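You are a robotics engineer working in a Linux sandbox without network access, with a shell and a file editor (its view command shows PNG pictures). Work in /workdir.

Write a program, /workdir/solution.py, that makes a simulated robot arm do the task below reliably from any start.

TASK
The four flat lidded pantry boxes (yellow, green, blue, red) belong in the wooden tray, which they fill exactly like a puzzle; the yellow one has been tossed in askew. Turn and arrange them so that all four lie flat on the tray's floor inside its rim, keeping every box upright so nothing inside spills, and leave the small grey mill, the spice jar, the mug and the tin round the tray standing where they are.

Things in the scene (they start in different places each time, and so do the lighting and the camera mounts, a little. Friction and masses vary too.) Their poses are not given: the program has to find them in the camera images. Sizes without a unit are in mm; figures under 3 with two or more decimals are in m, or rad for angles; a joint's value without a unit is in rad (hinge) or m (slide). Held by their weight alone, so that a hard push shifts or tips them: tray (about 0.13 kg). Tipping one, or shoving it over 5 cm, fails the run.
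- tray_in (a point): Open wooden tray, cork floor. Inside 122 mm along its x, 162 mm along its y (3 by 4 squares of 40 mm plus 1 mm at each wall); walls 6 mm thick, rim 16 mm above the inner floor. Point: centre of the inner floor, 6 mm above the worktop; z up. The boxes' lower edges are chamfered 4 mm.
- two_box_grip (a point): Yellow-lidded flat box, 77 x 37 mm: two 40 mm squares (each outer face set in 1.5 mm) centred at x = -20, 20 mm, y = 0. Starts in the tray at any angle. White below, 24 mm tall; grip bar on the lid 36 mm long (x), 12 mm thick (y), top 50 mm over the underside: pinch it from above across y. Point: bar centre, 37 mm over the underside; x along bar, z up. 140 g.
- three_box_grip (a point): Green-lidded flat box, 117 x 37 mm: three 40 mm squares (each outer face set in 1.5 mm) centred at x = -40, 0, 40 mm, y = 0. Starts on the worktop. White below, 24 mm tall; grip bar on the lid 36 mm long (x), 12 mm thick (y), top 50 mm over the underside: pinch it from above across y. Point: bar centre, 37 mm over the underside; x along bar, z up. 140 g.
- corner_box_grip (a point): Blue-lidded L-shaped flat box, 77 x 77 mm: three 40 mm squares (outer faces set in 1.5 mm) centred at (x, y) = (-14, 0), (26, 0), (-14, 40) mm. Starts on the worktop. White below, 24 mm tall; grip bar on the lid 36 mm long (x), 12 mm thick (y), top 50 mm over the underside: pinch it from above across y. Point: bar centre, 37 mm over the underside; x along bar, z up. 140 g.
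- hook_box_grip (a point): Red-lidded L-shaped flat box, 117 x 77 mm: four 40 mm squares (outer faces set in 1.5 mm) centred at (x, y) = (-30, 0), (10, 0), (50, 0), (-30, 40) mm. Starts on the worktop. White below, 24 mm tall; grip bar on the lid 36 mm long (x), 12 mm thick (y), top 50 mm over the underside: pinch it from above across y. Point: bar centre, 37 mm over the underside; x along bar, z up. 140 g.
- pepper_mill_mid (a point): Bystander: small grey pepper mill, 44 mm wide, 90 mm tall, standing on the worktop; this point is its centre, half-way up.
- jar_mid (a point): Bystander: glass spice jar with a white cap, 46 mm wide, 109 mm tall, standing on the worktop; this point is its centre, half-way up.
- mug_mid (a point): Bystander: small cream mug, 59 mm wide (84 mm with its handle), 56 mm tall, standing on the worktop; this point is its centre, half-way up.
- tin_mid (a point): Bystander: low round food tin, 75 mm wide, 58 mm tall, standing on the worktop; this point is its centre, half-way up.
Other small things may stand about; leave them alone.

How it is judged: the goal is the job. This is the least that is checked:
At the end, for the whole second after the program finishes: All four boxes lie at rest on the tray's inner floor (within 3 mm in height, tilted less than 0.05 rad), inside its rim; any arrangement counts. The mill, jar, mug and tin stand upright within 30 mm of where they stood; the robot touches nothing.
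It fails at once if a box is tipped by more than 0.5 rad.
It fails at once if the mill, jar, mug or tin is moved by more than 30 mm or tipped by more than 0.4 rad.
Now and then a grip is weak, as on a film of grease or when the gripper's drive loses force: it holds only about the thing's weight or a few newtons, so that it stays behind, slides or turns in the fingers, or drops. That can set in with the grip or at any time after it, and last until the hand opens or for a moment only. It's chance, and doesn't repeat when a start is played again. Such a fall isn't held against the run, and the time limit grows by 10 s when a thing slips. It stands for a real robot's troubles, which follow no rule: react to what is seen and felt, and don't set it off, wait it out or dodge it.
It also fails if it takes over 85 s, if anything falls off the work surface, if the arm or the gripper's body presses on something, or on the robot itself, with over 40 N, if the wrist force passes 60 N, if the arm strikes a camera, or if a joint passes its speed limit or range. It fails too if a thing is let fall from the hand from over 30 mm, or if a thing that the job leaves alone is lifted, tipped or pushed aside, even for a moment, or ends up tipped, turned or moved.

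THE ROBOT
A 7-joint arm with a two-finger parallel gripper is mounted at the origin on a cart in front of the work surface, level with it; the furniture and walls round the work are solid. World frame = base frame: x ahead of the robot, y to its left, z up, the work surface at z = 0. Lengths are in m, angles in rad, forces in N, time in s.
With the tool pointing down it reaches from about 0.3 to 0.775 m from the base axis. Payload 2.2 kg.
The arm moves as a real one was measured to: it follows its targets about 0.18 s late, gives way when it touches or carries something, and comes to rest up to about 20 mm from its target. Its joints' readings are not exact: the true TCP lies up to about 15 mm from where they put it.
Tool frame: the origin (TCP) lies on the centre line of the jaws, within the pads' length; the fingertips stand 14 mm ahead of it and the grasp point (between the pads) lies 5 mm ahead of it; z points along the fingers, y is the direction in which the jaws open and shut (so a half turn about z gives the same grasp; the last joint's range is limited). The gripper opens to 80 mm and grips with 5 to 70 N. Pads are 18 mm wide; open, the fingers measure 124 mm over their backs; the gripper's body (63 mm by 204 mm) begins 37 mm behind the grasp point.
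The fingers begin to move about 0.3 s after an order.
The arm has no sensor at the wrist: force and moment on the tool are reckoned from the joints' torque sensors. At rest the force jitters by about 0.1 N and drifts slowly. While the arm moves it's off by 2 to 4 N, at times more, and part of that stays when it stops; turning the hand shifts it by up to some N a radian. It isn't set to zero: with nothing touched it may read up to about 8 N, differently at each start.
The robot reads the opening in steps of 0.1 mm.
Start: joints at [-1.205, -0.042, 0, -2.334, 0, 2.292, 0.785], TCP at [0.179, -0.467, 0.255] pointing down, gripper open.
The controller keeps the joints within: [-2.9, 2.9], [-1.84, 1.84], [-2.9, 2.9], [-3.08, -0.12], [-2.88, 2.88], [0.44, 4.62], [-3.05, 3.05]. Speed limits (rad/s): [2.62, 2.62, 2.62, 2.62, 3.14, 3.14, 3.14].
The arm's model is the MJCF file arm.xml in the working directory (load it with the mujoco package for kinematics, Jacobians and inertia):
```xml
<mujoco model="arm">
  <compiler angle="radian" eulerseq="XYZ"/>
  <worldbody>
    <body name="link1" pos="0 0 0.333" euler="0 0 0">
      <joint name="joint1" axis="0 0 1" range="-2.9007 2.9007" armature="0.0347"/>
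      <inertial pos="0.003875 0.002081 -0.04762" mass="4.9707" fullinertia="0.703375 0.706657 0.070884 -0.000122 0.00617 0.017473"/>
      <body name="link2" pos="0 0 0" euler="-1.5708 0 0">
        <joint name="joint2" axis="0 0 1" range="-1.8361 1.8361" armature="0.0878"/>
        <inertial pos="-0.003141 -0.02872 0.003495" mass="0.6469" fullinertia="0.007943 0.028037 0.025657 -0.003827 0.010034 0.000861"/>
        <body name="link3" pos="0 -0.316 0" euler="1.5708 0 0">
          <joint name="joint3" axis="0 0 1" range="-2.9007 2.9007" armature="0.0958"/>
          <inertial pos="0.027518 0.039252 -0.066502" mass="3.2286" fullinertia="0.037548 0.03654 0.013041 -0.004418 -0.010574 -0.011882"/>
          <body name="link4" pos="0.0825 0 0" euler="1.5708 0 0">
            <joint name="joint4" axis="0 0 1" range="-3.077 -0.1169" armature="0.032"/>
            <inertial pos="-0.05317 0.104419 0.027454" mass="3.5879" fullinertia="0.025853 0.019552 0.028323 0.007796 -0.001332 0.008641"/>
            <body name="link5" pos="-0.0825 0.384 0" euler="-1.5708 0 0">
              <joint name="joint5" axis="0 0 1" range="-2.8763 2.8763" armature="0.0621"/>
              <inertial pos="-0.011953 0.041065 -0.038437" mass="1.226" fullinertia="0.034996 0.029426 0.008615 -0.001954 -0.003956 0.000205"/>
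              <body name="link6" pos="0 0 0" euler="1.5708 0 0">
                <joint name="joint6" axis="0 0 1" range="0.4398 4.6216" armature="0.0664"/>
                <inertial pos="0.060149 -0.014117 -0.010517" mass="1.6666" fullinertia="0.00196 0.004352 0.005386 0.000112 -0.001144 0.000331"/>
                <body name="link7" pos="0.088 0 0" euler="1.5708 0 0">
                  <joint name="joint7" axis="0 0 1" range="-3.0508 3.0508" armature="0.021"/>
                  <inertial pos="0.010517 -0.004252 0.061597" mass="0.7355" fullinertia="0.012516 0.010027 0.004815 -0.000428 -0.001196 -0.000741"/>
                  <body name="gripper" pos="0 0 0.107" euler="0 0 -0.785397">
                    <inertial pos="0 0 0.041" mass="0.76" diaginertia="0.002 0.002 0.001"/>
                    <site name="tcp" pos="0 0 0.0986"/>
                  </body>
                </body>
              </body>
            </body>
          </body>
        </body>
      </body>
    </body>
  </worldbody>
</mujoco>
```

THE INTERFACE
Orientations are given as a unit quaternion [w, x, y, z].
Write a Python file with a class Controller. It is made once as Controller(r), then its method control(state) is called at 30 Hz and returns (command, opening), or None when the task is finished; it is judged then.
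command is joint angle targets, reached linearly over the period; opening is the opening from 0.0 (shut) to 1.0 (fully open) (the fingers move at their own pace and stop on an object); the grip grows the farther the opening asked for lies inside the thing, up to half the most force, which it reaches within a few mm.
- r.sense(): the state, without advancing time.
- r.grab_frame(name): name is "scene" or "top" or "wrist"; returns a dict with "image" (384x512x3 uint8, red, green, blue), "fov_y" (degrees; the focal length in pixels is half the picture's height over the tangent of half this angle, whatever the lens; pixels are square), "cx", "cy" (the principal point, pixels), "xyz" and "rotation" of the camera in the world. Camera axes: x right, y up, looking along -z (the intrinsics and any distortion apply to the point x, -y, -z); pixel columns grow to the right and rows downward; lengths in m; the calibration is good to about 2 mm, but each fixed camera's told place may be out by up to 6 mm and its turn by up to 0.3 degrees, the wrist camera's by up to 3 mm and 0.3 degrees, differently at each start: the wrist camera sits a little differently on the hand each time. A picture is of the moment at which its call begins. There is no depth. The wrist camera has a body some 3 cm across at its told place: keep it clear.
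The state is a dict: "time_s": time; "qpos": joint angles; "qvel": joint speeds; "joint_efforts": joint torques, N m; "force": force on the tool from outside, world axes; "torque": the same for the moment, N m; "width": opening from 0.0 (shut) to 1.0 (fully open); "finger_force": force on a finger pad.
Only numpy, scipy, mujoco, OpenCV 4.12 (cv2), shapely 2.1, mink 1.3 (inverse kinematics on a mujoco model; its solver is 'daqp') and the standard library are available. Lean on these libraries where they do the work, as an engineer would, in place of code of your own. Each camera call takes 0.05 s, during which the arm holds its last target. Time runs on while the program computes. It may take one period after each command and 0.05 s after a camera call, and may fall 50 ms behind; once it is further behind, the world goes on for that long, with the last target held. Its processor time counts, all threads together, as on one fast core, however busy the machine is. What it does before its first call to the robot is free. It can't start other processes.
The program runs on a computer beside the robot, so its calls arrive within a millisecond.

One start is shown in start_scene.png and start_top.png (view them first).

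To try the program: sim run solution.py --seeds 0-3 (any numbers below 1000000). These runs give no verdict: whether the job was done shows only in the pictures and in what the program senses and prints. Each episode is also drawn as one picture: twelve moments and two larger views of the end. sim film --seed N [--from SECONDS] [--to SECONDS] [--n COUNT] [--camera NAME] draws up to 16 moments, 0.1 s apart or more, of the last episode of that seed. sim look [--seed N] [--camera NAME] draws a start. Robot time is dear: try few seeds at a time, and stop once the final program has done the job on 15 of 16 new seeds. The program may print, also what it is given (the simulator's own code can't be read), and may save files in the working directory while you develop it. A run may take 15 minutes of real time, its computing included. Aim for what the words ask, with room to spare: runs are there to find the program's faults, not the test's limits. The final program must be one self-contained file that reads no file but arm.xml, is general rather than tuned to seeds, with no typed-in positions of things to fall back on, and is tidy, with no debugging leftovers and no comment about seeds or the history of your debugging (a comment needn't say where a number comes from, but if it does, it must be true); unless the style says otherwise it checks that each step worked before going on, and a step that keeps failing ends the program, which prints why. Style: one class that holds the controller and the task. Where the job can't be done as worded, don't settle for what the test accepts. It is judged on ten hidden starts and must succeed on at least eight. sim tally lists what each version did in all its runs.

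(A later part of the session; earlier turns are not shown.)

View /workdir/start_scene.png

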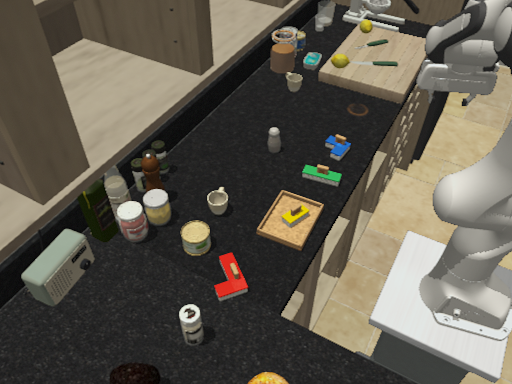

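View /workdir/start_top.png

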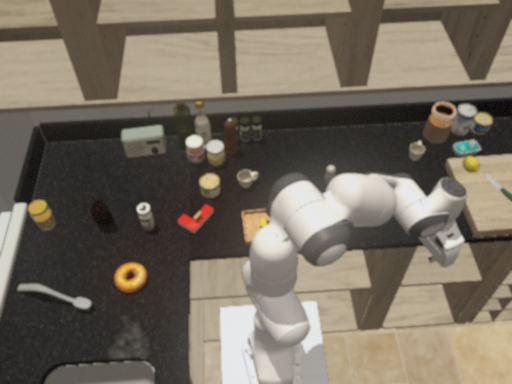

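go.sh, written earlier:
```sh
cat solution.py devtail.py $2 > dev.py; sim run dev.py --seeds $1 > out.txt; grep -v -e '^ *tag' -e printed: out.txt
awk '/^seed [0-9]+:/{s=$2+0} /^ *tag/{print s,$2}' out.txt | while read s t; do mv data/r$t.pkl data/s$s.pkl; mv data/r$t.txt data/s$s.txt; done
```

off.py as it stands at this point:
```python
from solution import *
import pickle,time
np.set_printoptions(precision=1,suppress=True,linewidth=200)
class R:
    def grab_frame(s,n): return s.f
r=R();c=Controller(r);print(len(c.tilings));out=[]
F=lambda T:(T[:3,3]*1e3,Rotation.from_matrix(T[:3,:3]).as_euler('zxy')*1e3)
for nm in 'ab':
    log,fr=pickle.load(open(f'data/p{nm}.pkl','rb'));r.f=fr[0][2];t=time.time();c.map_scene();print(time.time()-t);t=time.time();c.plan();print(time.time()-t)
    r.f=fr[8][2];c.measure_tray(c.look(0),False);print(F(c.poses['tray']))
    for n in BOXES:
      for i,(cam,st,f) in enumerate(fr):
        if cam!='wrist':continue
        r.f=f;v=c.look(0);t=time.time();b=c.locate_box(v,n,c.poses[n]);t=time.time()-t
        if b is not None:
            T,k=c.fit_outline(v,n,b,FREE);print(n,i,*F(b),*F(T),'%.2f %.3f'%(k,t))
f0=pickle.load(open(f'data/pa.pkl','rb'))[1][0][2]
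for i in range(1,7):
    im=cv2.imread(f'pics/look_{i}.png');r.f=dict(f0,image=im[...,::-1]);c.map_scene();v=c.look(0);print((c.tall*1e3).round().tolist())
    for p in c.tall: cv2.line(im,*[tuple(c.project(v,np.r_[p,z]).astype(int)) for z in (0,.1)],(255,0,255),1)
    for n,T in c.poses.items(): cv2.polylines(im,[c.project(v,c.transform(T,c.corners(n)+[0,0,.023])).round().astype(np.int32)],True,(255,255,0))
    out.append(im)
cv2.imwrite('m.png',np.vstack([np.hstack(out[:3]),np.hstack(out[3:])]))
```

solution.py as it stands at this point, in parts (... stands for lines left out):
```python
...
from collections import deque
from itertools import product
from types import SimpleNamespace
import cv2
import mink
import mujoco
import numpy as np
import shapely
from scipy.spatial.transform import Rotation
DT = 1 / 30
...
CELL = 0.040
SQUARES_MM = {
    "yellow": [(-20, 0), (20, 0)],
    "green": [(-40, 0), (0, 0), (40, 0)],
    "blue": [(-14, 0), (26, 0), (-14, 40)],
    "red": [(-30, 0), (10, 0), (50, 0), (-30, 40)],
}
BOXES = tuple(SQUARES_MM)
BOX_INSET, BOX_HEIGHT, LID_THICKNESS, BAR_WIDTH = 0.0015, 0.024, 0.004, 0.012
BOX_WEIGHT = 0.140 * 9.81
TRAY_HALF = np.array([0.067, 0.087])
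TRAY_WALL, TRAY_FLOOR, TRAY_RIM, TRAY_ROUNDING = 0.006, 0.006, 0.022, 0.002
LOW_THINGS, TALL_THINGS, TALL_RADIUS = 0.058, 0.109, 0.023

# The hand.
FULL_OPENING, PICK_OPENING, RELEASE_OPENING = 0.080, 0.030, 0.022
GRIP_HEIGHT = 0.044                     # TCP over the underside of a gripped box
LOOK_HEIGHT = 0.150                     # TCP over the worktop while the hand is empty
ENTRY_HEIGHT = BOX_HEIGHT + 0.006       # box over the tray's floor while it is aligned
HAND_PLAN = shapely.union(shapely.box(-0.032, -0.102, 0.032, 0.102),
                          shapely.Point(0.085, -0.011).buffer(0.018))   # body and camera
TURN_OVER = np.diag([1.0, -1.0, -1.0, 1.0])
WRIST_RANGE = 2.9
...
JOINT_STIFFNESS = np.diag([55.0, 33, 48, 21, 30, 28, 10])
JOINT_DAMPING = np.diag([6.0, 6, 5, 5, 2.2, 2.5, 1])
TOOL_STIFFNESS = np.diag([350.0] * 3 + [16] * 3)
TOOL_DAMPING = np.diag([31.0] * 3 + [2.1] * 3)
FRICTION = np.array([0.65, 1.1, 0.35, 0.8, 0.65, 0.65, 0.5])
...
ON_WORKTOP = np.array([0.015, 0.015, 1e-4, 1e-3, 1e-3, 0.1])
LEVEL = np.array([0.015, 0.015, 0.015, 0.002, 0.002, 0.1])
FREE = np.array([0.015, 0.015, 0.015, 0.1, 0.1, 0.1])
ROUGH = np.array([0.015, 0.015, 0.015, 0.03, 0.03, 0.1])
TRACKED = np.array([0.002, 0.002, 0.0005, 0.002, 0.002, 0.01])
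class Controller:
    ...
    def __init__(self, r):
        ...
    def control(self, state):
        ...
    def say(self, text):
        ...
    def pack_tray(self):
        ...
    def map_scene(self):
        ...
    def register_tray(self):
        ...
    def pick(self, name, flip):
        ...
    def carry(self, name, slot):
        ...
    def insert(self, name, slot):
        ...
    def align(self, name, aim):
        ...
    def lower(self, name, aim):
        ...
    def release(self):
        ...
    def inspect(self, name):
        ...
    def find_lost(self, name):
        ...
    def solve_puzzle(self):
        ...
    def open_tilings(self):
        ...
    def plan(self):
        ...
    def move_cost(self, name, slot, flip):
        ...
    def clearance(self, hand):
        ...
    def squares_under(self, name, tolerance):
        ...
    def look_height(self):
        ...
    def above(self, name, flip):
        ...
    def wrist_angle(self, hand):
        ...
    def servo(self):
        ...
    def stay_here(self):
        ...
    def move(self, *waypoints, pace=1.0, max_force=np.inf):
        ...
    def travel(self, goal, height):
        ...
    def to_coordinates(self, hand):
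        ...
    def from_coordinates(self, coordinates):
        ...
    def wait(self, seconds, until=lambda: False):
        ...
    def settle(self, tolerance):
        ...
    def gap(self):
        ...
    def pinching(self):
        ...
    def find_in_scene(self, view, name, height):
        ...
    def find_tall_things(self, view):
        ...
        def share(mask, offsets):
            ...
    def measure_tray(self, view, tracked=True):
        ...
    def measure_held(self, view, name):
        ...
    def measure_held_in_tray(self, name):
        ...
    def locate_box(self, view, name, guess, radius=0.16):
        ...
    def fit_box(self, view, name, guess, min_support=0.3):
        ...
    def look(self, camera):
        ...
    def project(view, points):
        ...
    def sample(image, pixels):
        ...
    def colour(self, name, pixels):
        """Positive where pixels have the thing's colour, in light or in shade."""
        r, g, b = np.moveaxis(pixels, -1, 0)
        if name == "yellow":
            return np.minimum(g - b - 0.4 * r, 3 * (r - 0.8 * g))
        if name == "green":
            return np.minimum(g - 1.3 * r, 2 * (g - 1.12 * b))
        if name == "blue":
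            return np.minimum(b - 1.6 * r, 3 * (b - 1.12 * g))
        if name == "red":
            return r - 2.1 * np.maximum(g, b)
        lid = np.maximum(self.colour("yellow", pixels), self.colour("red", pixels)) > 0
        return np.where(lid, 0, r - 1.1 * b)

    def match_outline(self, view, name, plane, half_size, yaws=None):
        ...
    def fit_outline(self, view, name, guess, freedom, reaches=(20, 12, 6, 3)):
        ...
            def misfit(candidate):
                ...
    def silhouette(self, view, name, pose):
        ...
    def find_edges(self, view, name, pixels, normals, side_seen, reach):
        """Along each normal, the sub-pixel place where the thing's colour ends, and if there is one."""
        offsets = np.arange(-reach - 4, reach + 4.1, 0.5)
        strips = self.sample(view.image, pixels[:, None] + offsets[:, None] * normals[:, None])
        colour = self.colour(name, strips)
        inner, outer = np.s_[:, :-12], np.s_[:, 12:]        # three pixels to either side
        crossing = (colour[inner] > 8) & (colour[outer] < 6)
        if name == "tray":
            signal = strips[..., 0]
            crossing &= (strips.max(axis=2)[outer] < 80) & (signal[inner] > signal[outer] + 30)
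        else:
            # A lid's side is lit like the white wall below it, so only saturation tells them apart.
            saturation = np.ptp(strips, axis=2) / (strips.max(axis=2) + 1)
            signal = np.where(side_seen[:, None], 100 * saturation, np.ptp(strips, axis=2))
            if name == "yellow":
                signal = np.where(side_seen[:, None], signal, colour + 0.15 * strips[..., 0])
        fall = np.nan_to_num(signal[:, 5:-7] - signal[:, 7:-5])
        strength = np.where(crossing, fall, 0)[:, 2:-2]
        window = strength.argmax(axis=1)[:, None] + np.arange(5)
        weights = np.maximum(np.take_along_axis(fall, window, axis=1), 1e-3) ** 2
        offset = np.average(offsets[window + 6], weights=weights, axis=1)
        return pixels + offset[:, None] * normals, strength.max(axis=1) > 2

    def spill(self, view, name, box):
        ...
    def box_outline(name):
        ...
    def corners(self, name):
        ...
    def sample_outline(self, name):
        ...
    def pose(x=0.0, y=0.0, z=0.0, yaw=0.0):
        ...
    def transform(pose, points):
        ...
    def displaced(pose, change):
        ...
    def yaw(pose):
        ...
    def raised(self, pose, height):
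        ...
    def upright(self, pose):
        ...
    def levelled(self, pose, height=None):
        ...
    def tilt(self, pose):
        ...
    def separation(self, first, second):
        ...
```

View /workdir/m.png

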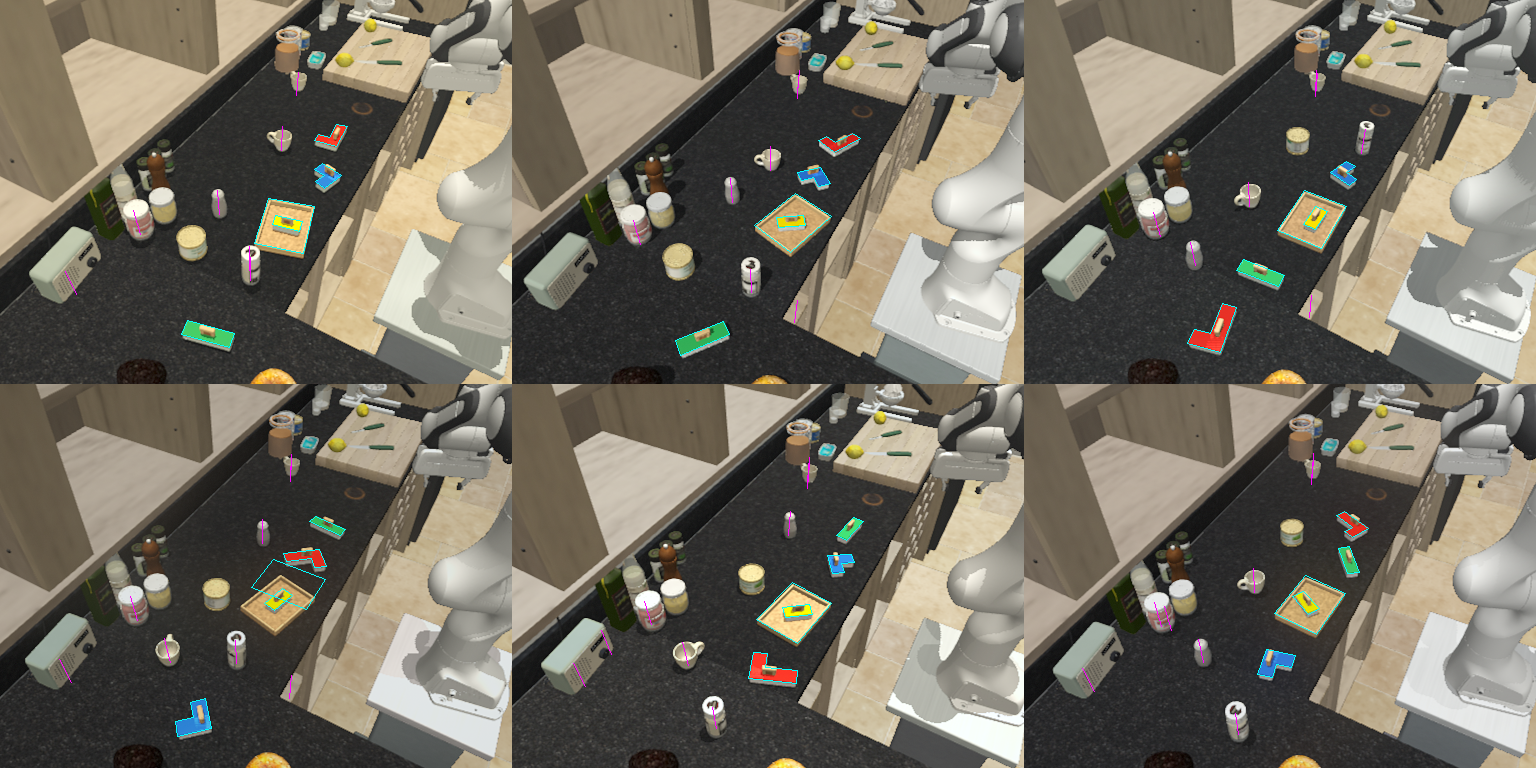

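```bash
cd /workdir; cat > off2.py <<'E'
import solution
exec(open('off.py').read().split('for nm')[0])
im=cv2.imread('pics/look_4.png')[...,::-1];print(im[178:215:2,280].tolist())
for th in (.002,.0025,.003):
 for ins in (.0015,.0018,.002):
  solution.LID_THICKNESS=th;solution.BOX_INSET=ins;c=Controller(r);o=[]
  for nm in 'ab':
    log,fr=pickle.load(open(f'data/p{nm}.pkl','rb'));r.f=fr[0][2];c.map_scene()
    for i in (8,10,12,14):
        r.f=fr[i][2];v=c.look(0);c.measure_tray(v,False);b=c.locate_box(v,'yellow',c.poses['yellow']);T,k=c.fit_outline(v,'yellow',b,FREE)
        o.append([(np.linalg.inv(c.poses['tray'])@b)[2,3]*1e3,c.tilt(T)*1e3])
  print(th,ins,*np.array(o).T)
E
python off2.py
```

```text
24
[[51, 45, 41], [51, 45, 40], [52, 46, 40], [52, 46, 42], [59, 53, 48], [55, 48, 41], [41, 35, 31], [207, 182, 126], [115, 91, 60], [168, 132, 85], [206, 167, 109], [191, 153, 99], [200, 160, 104], [205, 165, 111], [222, 194, 138], [228, 199, 142], [153, 123, 81], [104, 73, 46], [151, 123, 35]]
0.002 0.0015 [4.6 4.3 4.  4.9 3.  3.9 4.1 4.4] [48.5 26.4 16.9  4.7 13.1 13.5 11.3  2.6]
0.002 0.0018 [7.1 7.2 5.4 6.6 5.3 5.1 6.1 6. ] [64.6 42.4 29.3 10.1 18.2 34.   1.5 16.4]
0.002 0.002 [11.   8.5  6.3  7.8  6.7  6.   7.5  7.1] [93.9 56.5 37.8 20.5 35.  47.2  8.8 27.2]
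0.0025 0.0015 [4.5 4.3 3.9 4.6 2.8 3.8 3.9 4.2] [45.3 21.5  8.7  4.9 20.5  6.5  8.   1.2]
0.0025 0.0018 [6.9 5.7 5.3 6.3 5.1 5.1 5.9 5.8] [64.1 40.8 18.3 10.2 12.9 25.6  4.8 16.8]
0.0025 0.002 [10.9  8.4  6.2  7.5  6.6  6.   7.2  7. ] [94.4 56.7 27.9 19.3 27.1 40.2 11.6 25.9]
0.003 0.0015 [4.4 4.3 3.8 4.4 2.7 3.7 3.7 4.1] [44.9 21.8 11.3  6.2 29.6  1.   4.5  0.7]
0.003 0.0018 [6.9 5.7 5.2 6.1 5.  5.1 5.7 5.7] [65.1 43.7 10.6 11.6  8.6 19.3  8.1 18.6]
0.003 0.002 [8.9 8.4 6.2 7.2 6.5 6.  7.  6.9] [81.3 56.9 18.3 21.8 19.9 32.4 15.5 29.7]
```

```bash
cd /workdir; python - <<'E'
s=open('solution.py').read()
a=s.index('        crossing = (colour[inner] > 8)');b=s.index('        fall = np.nan_to_num')
s=s[:a]+'''        signal, value = strips @ CONTRAST[name], strips.max(axis=2)
        if name == "tray":
            beyond = (colour[outer] < 15) & (value[outer] < np.minimum(90, value[inner] - 25))
        else:
            beyond = colour[outer] < 6
            # Dividing out the shading hides the edge between a lid's top and its side.
            signal[side_seen] *= 150 / (value[side_seen] + 1)
        crossing = (colour[inner] > 8) & beyond
'''+s[b:]
s=s.replace('''        return np.where(lid, 0, r - 1.1 * b)''','''        return np.where(lid, 0, np.minimum(r - 1.1 * b, r - 55))''')
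s=s.replace('''
# The hand.''','''CONTRAST = {    # weights of red, green and blue that set each thing off from its surroundings
    "yellow": [0, 0.8, -1],
    "green": [-0.7, 1, -0.4],
    "blue": [-0.5, -0.5, 1],
    "red": [1, -1.3, 0],
    "tray": [1, 0, 0],
}

# The hand.''').replace("0.024, 0.004, 0.012","0.024, 0.003, 0.012")
open('solution.py','w').write(s)
E
python off2.py; python off.py | head -26
```

```bash
cd /workdir; bash go.sh 4; cat data/s4.txt
```

```text
24
[[51, 45, 41], [51, 45, 40], [52, 46, 40], [52, 46, 42], [59, 53, 48], [55, 48, 41], [41, 35, 31], [207, 182, 126], [115, 91, 60], [168, 132, 85], [206, 167, 109], [191, 153, 99], [200, 160, 104], [205, 165, 111], [222, 194, 138], [228, 199, 142], [153, 123, 81], [104, 73, 46], [151, 123, 35]]
0.002 0.0015 [4.1 4.4 4.1 4.8 2.8 3.7 4.1 4.2] [47.4 28.5 14.5  4.3 19.1  9.   9.6  0.8]
0.002 0.0018 [6.5 5.8 5.4 6.5 5.2 5.2 6.1 5.8] [67.8 42.7 26.5 12.4 14.  29.9  2.7 17.8]
0.002 0.002 [10.7  8.4  6.4  7.7  6.6  6.   7.5  7. ] [92.3 57.  35.3 20.7 31.3 43.1 10.  28.1]
0.0025 0.0015 [4.1 4.3 3.9 4.5 2.8 3.7 3.9 4.1] [47.2 26.9 11.9  3.4 24.8  4.3  6.9  1.7]
0.0025 0.0018 [6.5 5.8 5.3 6.2 5.  5.1 6.  5.7] [64.4 43.6 18.9 12.6  8.5 19.7  5.  17.6]
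0.0025 0.002 [10.5  8.4  6.2  7.4  6.5  6.   7.2  6.9] [94.7 56.  27.2 21.6 21.7 36.1 13.6 29.5]
0.003 0.0015 [4.  4.3 3.8 4.3 2.6 3.6 3.7 4. ] [48.2 28.  16.   2.8 33.6  5.7  3.8  1.1]
0.003 0.0018 [6.4 5.8 5.2 5.9 4.9 5.  5.8 5.5] [67.2 42.5 13.5 13.1  9.8 12.5  8.7 19. ]
0.003 0.002 [10.5  8.3  6.1  7.1  6.4  5.9  7.1  6.8] [96.8 57.4 17.  23.  16.6 28.8 17.1 29.6]
24
0.49182558059692383
0.019306182861328125
(array([458. , -19.7,   7.2]), array([-260.5,  -14.2,  -18.2]))
yellow 8 [461.7 -13.8  11.2] [590.9 -14.1 -18.3] [462.8 -13.8  12.5] [584.8  -6.8 -65.8] 1.00 0.033
yellow 10 [460.2 -11.3  11. ] [590.1 -14.1 -18.3] [460.9 -11.4  11.7] [586.4 -14.1 -46.3] 1.00 0.032
yellow 12 [463.2 -13.3  10.6] [585.4 -14.2 -18.1] [463.1 -13.3  10.5] [583.2 -12.7 -12.6] 0.80 0.032
yellow 14 [461.3  -8.5  11.6] [587.6 -14.1 -18.3] [461.6  -8.   11.1] [585.1  -3.4 -24.7] 1.00 0.032
yellow 16 [461.5 -13.3  11.5] [590.5 -14.1 -18.3] [462.9 -13.5  13. ] [584.7 -15.  -78.3] 1.00 0.032
green 19 [482.8 401.1  10.2] [933.1 -14.  -18.4] [482.8 401.8   8.9] [923.6   4.2 -36.4] 0.99 0.009
green 22 [480.7 403.2   6.1] [935.2 -14.2 -18.2] [481.1 403.2   6.6] [931.4  -8.6 -26.6] 0.69 0.009
blue 5 [ 491.2 -234.8    7. ] [817.3 -14.3 -18.1] [ 491.1 -235.2    7.5] [819.1 -33.5  -5.7] 0.77 0.052
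red 5 [ 465.6 -411.4   12.5] [-1971.6   -14.    -18.2] [ 465.4 -410.5   13.5] [-1969.8     2.6   -11.9] 0.83 0.058
0.47617030143737793
0.019623756408691406
(array([453.4, -22.4,   8.3]), array([ 35.7, -21.3, -17.8]))
yellow 5 [441.2 -38.9   3.8] [-1548.8  -243.8    39.8] [441.1 -37.4   3.6] [-1557.6  -218.1    45.9] 0.64 0.064
yellow 8 [444.7 -25.   10.9] [-1599.    -21.3   -17.9] [445.4 -24.9  11.2] [-1599.3   -18.3   -51.3] 1.00 0.008
yellow 10 [443.5 -22.9  11.2] [-1595.6   -21.2   -17.9] [443.7 -22.7  11.4] [-1599.1   -10.8   -25.5] 0.81 0.008
yellow 12 [443.8 -23.   11.5] [-1601.2   -21.3   -17.8] [443.9 -23.   11.5] [-1601.4   -20.    -21.1] 0.93 0.008
yellow 14 [443.  -23.1  12.7] [-1602.    -21.3   -17.8] [443.2 -22.7  12.2] [-1599.1    -9.4   -21.1] 1.00 0.008
yellow 16 [444.6 -24.6  11.2] [-1600.1   -21.3   -17.9] [445.4 -24.5  11.6] [-1600.7   -18.2   -52.1] 1.00 0.008
green 19 [485.5 215.3   7.8] [ 89.2 -21.3 -17.8] [485.6 215.9   8.2] [ 92.5   3.  -25.8] 0.99 0.009
green 22 [483.9 215.    6. ] [ 89.2 -21.4 -17.8] [484.1 215.5   6.6] [ 95.   -7.7 -31.1] 0.74 0.010
blue 5 [ 452.6 -233.9    7.1] [2855.   -21.4  -17.9] [ 453.1 -233.9    7.6] [2855.7  -19.3  -40.9] 0.96 0.010
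red 19 [484.7 399.7  12.4] [-1315.    -21.2   -17.8] [484.7 399.9  12.1] [-1314.8   -14.6   -17.9] 1.00 0.010
```

```text
seed 4: ran (31.57 s, 0.68 s of it while the program computed)
  peaks (forces smoothed over 0.04 s; joint_speed as a share of its limit): {'wrist_N': 14.22, 'joint_speed': 0.56}
     12.1 s  in place: yellow
     17.0 s  the red box is not held firmly; gripping again
     20.0 s  the fingers did not get round the red box's bar
     24.7 s  the red box is not held firmly; gripping again
     27.6 s  the fingers did not get round the red box's bar
     30.2 s  the fingers did not get round the red box's bar
     30.2 s  giving up: the red box is not in place after five attempts
seed 4 drawn, picture: /workdir/pics/film_4_4.png
1 run
0.00 look 0 map_scene<pack_tray
0.00     fit tray 478.0 -1.7 0.0 | -243 -0 0  0.78
0.00     fit yellow 477.6 -3.7 6.0 | 1335 0 0  0.78
0.00     fit green 488.1 -388.4 0.0 | -135 -0 -0  0.89
0.00     fit blue 468.8 408.6 0.0 | -813 -0 -0  1.00
0.00     fit red 487.7 -217.6 0.0 | 681 -0 0  0.91
0.00 plan yellow 0.0 0.0 6.0 | 1571 0 0 flip 0.0 room 114 112
2.98 look 1 register_tray<pack_tray
2.98     fit tray 487.4 -5.7 4.4 | -262 -18 -25  1.00
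2.98 plan yellow 0.0 0.0 6.0 | 1571 0 0 flip 0.0 room 114 112
3.86 look 2 pick<pack_tray
3.86     fit yellow 488.4 -10.2 6.6 | 1337 -38 -41  1.00
3.86     fit yellow 488.1 -9.7 7.0 | 1335 -18 -25  1.00
5.17 look 3 pick<pack_tray
5.17     fit yellow 486.9 -7.7 7.4 | 1337 -22 -18  0.69
5.17     fit yellow 487.1 -7.5 7.6 | 1337 -18 -25  0.69
6.12 look 4 pick<pack_tray
6.12     fit yellow 486.7 -7.2 7.8 | 1343 -26 -24  0.55
6.12     fit yellow 486.7 -7.0 7.9 | 1341 -18 -25  0.55
6.12   held True 1.0 -0.2 -43.8 | 3 -2 0 gap 11.8 ff 35.0
6.71 look 5 pick<pack_tray
6.71     fit yellow 489.0 -5.1 26.4 | 1337 -26 -25  0.55
6.71     fit yellow 489.0 -4.9 26.6 | 1335 -18 -25  0.55
6.71   held True 1.0 -0.2 -43.7 | 3 -3 1 gap 11.8 ff 35.0
7.76 look 6 measure_held_in_tray<measure_held_in_tray
7.76     fit yellow 486.9 -5.6 81.2 | 1301 -28 -17  0.55
7.76     fit yellow 487.1 -5.2 81.5 | 1301 -18 -25  0.55
7.76   held True 1.1 -0.2 -43.6 | 1 -4 1 gap 11.8 ff 35.0
7.76     fit tray 486.9 -4.1 4.1 | -260 -17 -26  0.83
7.76   rel -1.7 -2.8 71.3 | -10 0 1 F [ 5.2  1.8 -2.9]
9.11 look 7 measure_held_in_tray<measure_held_in_tray
9.11     fit yellow 485.7 -3.7 40.3 | 1314 -25 -20  0.55
9.11     fit yellow 485.8 -3.4 40.5 | 1313 -18 -26  0.55
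9.11   held True 1.1 -0.3 -43.6 | 2 -4 1 gap 11.8 ff 35.0
9.11     fit tray 486.0 -3.2 3.9 | -259 -16 -26  0.80
9.11   rel -0.6 -0.9 30.5 | 1 0 1 F [ 5.1  2.2 -1.9]
9.49 look 8 measure_held_in_tray<measure_held_in_tray
9.49     fit yellow 485.4 -3.0 39.6 | 1317 -27 -21  0.55
9.49     fit yellow 485.5 -2.6 39.9 | 1315 -17 -26  0.55
9.49   held True 1.1 -0.3 -43.6 | 2 -5 1 gap 11.8 ff 35.0
9.49     fit tray 486.0 -3.1 3.9 | -259 -15 -26  0.82
9.49   rel 0.1 -0.4 30.0 | 2 -0 2 F [ 4.8  2.3 -1.4]
10.64 look 9 measure_held_in_tray<measure_held_in_tray
10.64     fit yellow 486.6 -2.7 8.5 | 1314 -21 -21  0.55
10.64     fit yellow 486.8 -2.5 8.6 | 1314 -15 -26  0.55
10.64   held True 1.0 -0.3 -43.8 | 4 -5 1 gap 11.8 ff 35.0
10.64     fit tray 485.4 -2.7 3.7 | -259 -13 -27  0.72
10.64   rel 0.5 -1.4 -1.2 | 2 -0 2 F [ 3.7  1.7 -0.9]
12.06 look 10 inspect<pack_tray
12.06     fit tray 487.2 -4.8 4.2 | -261 -15 -27  0.98
12.06     fit yellow 488.5 -5.1 6.5 | 1309 -29 -30  1.00
12.06     fit yellow 488.5 -4.7 7.1 | 1308 -15 -27  1.00
12.06   final yellow 0.4 -1.2 -3.2 | -2 -0 0
12.06 ## in place: yellow
12.06 plan red -10.0 -60.0 6.0 | 0 0 0 flip 0.0 room 55 131
13.57 look 11 pick<pack_tray
13.57     fit red 494.8 -226.1 5.2 | 674 -14 -28  0.98
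13.57     fit red 494.8 -226.1 5.1 | 674 -15 -27  0.99
14.96 look 12 pick<pack_tray
14.96     fit red 493.9 -223.7 4.0 | 675 -24 -22  0.65
14.96     fit red 494.0 -223.6 4.1 | 673 -16 -26  0.63
14.96     spill 0.028
15.91 look 13 pick<pack_tray
15.91     fit red 494.1 -223.5 3.9 | 678 -27 -22  0.54
15.91     fit red 494.4 -223.4 4.2 | 678 -15 -26  0.49
15.91     spill 0.053
15.91     fit red 494.1 -223.5 3.9 | 678 -27 -22  0.56
15.91     fit red 494.4 -223.4 4.2 | 678 -15 -26  0.49
15.91     spill 0.053
15.91     fit red 497.9 -217.7 2.2 | 632 163 -111  0.35
15.91     fit red 502.4 -216.6 3.7 | 676 -14 -27  0.00
15.91     spill 0.026
15.91   held True 7.0 1.8 -47.8 | -46 86 -176 gap 11.8 ff 35.0
16.49 look 14 pick<pack_tray
16.49     fit red 496.5 -224.1 20.0 | 678 -25 -22  0.55
16.49     fit red 496.8 -224.0 20.3 | 678 -15 -26  0.49
16.49     spill 0.057
16.49     fit red 496.5 -224.1 19.9 | 678 -26 -21  0.54
16.49     fit red 496.8 -224.0 20.3 | 679 -15 -26  0.49
16.49     spill 0.057
16.49     fit red 503.9 -214.4 19.2 | 598 271 -176  0.30
16.49     fit red 507.7 -214.9 19.8 | 675 -13 -27  0.00
16.49     fit red 496.5 -224.1 19.9 | 678 -27 -20  0.54
16.49     fit red 496.7 -224.0 20.3 | 678 -15 -26  0.50
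16.49     spill 0.061
16.49     fit red 511.6 -208.0 24.5 | 538 420 -296  0.33
16.49     fit red 511.1 -210.1 20.4 | 629 -14 -27  0.00
16.49     spill 0.046
16.49     fit red 498.4 -220.5 18.0 | 652 104 -71  0.39
16.49     fit red 505.2 -217.0 19.9 | 676 -14 -27  0.00
16.49     spill 0.091
16.49     fit red 496.5 -224.1 19.9 | 678 -26 -21  0.53
16.49     fit red 496.7 -224.0 20.3 | 678 -15 -26  0.50
16.49     spill 0.061
16.49     fit red 505.1 -213.4 19.2 | 587 288 -202  0.32
16.49     fit red 508.2 -214.5 19.8 | 675 -13 -27  0.00
16.49     spill 0.041
16.49     fit red 496.5 -224.1 19.9 | 678 -27 -21  0.54
16.49     fit red 496.7 -224.0 20.3 | 678 -15 -26  0.50
16.49     spill 0.061
16.49     fit red 517.3 -209.8 14.3 | 582 328 -459  0.21
16.49     fit red 518.8 -207.3 16.8 | 641 -15 -27  0.00
16.49   held False 7.0 1.8 -47.8 | -46 86 -176 gap 11.8 ff 35.0
16.97 ## the red box is not held firmly; gripping again
17.40 plan red -10.0 -60.0 6.0 | 0 0 0 flip 0.0 room 52 131
18.63 look 15 pick<pack_tray
18.63     fit red 496.8 -225.3 5.0 | 671 -14 -28  0.98
18.63     fit red 496.8 -225.3 5.0 | 671 -15 -27  0.98
20.02 look 16 pick<pack_tray
20.02     fit red 495.9 -222.9 3.9 | 673 -25 -22  0.67
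20.02     fit red 496.0 -222.8 4.1 | 671 -16 -26  0.64
20.02     spill 0.030
20.02 ## the fingers did not get round the red box's bar
20.02 plan red -10.0 -60.0 6.0 | 0 0 0 flip 0.0 room 51 131
21.23 look 17 pick<pack_tray
21.23     fit red 497.1 -225.5 5.5 | 671 -22 -32  0.99
21.23     fit red 496.9 -225.4 5.1 | 671 -15 -27  0.99
22.65 look 18 pick<pack_tray
22.65     fit red 495.9 -222.9 3.9 | 673 -25 -20  0.65
22.65     fit red 496.0 -222.8 4.1 | 671 -16 -26  0.65
22.65     spill 0.028
23.60 look 19 pick<pack_tray
23.60     fit red 495.6 -222.0 3.8 | 676 -26 -22  0.54
23.60     fit red 495.7 -221.9 4.0 | 676 -15 -26  0.49
23.60     spill 0.048
23.60     fit red 495.5 -222.1 3.8 | 677 -26 -21  0.54
23.60     fit red 495.7 -221.9 4.0 | 676 -16 -26  0.49
23.60     spill 0.048
23.60     fit red 500.0 -215.4 1.9 | 623 185 -125  0.37
23.60     fit red 504.3 -214.9 3.7 | 674 -13 -27  0.00
23.60     spill 0.019
23.60   held True 7.6 2.1 -47.7 | -53 94 -203 gap 11.8 ff 35.0
24.18 look 20 pick<pack_tray
24.18     fit red 500.2 -221.0 17.6 | 660 74 -55  0.44
24.18     fit red 499.2 -223.3 19.1 | 676 -15 -27  0.51
24.18     spill 0.059
24.18     fit red 499.0 -223.7 19.4 | 676 -30 -26  0.56
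24.18     fit red 499.1 -223.6 19.5 | 678 -15 -26  0.50
24.18     spill 0.059
24.18     fit red 507.5 -212.5 18.2 | 589 303 -197  0.32
24.18     fit red 510.9 -213.3 19.2 | 664 -13 -27  0.00
24.18     spill 0.042
24.18     fit red 499.0 -223.7 19.4 | 676 -30 -26  0.55
24.18     fit red 499.1 -223.6 19.5 | 678 -15 -26  0.50
24.18     spill 0.059
24.18     fit red 515.1 -206.4 23.9 | 546 440 -308  0.25
24.18     fit red 513.5 -208.3 20.3 | 603 -15 -27  0.00
24.18     fit red 502.5 -217.6 16.5 | 631 168 -110  0.35
24.18     fit red 507.8 -216.4 19.1 | 676 -14 -27  0.00
24.18     spill 0.047
24.18     fit red 499.0 -223.7 19.4 | 676 -30 -26  0.55
24.18     fit red 499.1 -223.6 19.4 | 678 -15 -26  0.50
24.18     spill 0.059
24.18     fit red 510.3 -210.3 19.9 | 565 348 -247  0.30
24.18     fit red 512.8 -212.0 19.4 | 665 -13 -28  0.00
24.18     fit red 499.0 -223.7 19.4 | 676 -30 -26  0.54
24.18     fit red 499.1 -223.6 19.5 | 678 -15 -26  0.50
24.18     spill 0.059
24.18     fit red 522.3 -206.4 20.2 | 583 345 -506  0.24
24.18     fit red 520.4 -206.3 19.3 | 677 -14 -27  0.00
24.18   held False 7.6 2.1 -47.7 | -53 94 -203 gap 11.8 ff 35.0
24.73 ## the red box is not held firmly; gripping again
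25.17 plan red -10.0 -60.0 6.0 | 0 0 0 flip 0.0 room 51 131
26.40 look 21 pick<pack_tray
26.40     fit red 498.1 -225.7 5.2 | 669 -18 -30  0.98
26.40     fit red 498.0 -225.6 5.0 | 669 -15 -27  0.98
27.58 look 22 pick<pack_tray
27.58     fit red 497.0 -223.2 3.8 | 672 -24 -19  0.61
27.58     fit red 497.2 -223.1 4.1 | 670 -16 -26  0.62
27.58     spill 0.043
27.58 ## the fingers did not get round the red box's bar
27.58 plan red -10.0 -60.0 6.0 | 0 0 0 flip 0.0 room 50 131
28.80 look 23 pick<pack_tray
28.80     fit red 498.0 -225.9 5.0 | 669 -16 -30  0.98
28.80     fit red 497.9 -225.8 4.9 | 669 -15 -27  0.98
30.22 look 24 pick<pack_tray
30.22     fit red 497.1 -223.2 4.0 | 671 -26 -21  0.65
30.22     fit red 497.2 -223.1 4.2 | 669 -16 -26  0.63
30.22     spill 0.031
30.22 ## the fingers did not get round the red box's bar
30.22 plan red -10.0 -60.0 6.0 | 0 0 0 flip 0.0 room 50 131
30.22 ## giving up: the red box is not in place after five attempts
```

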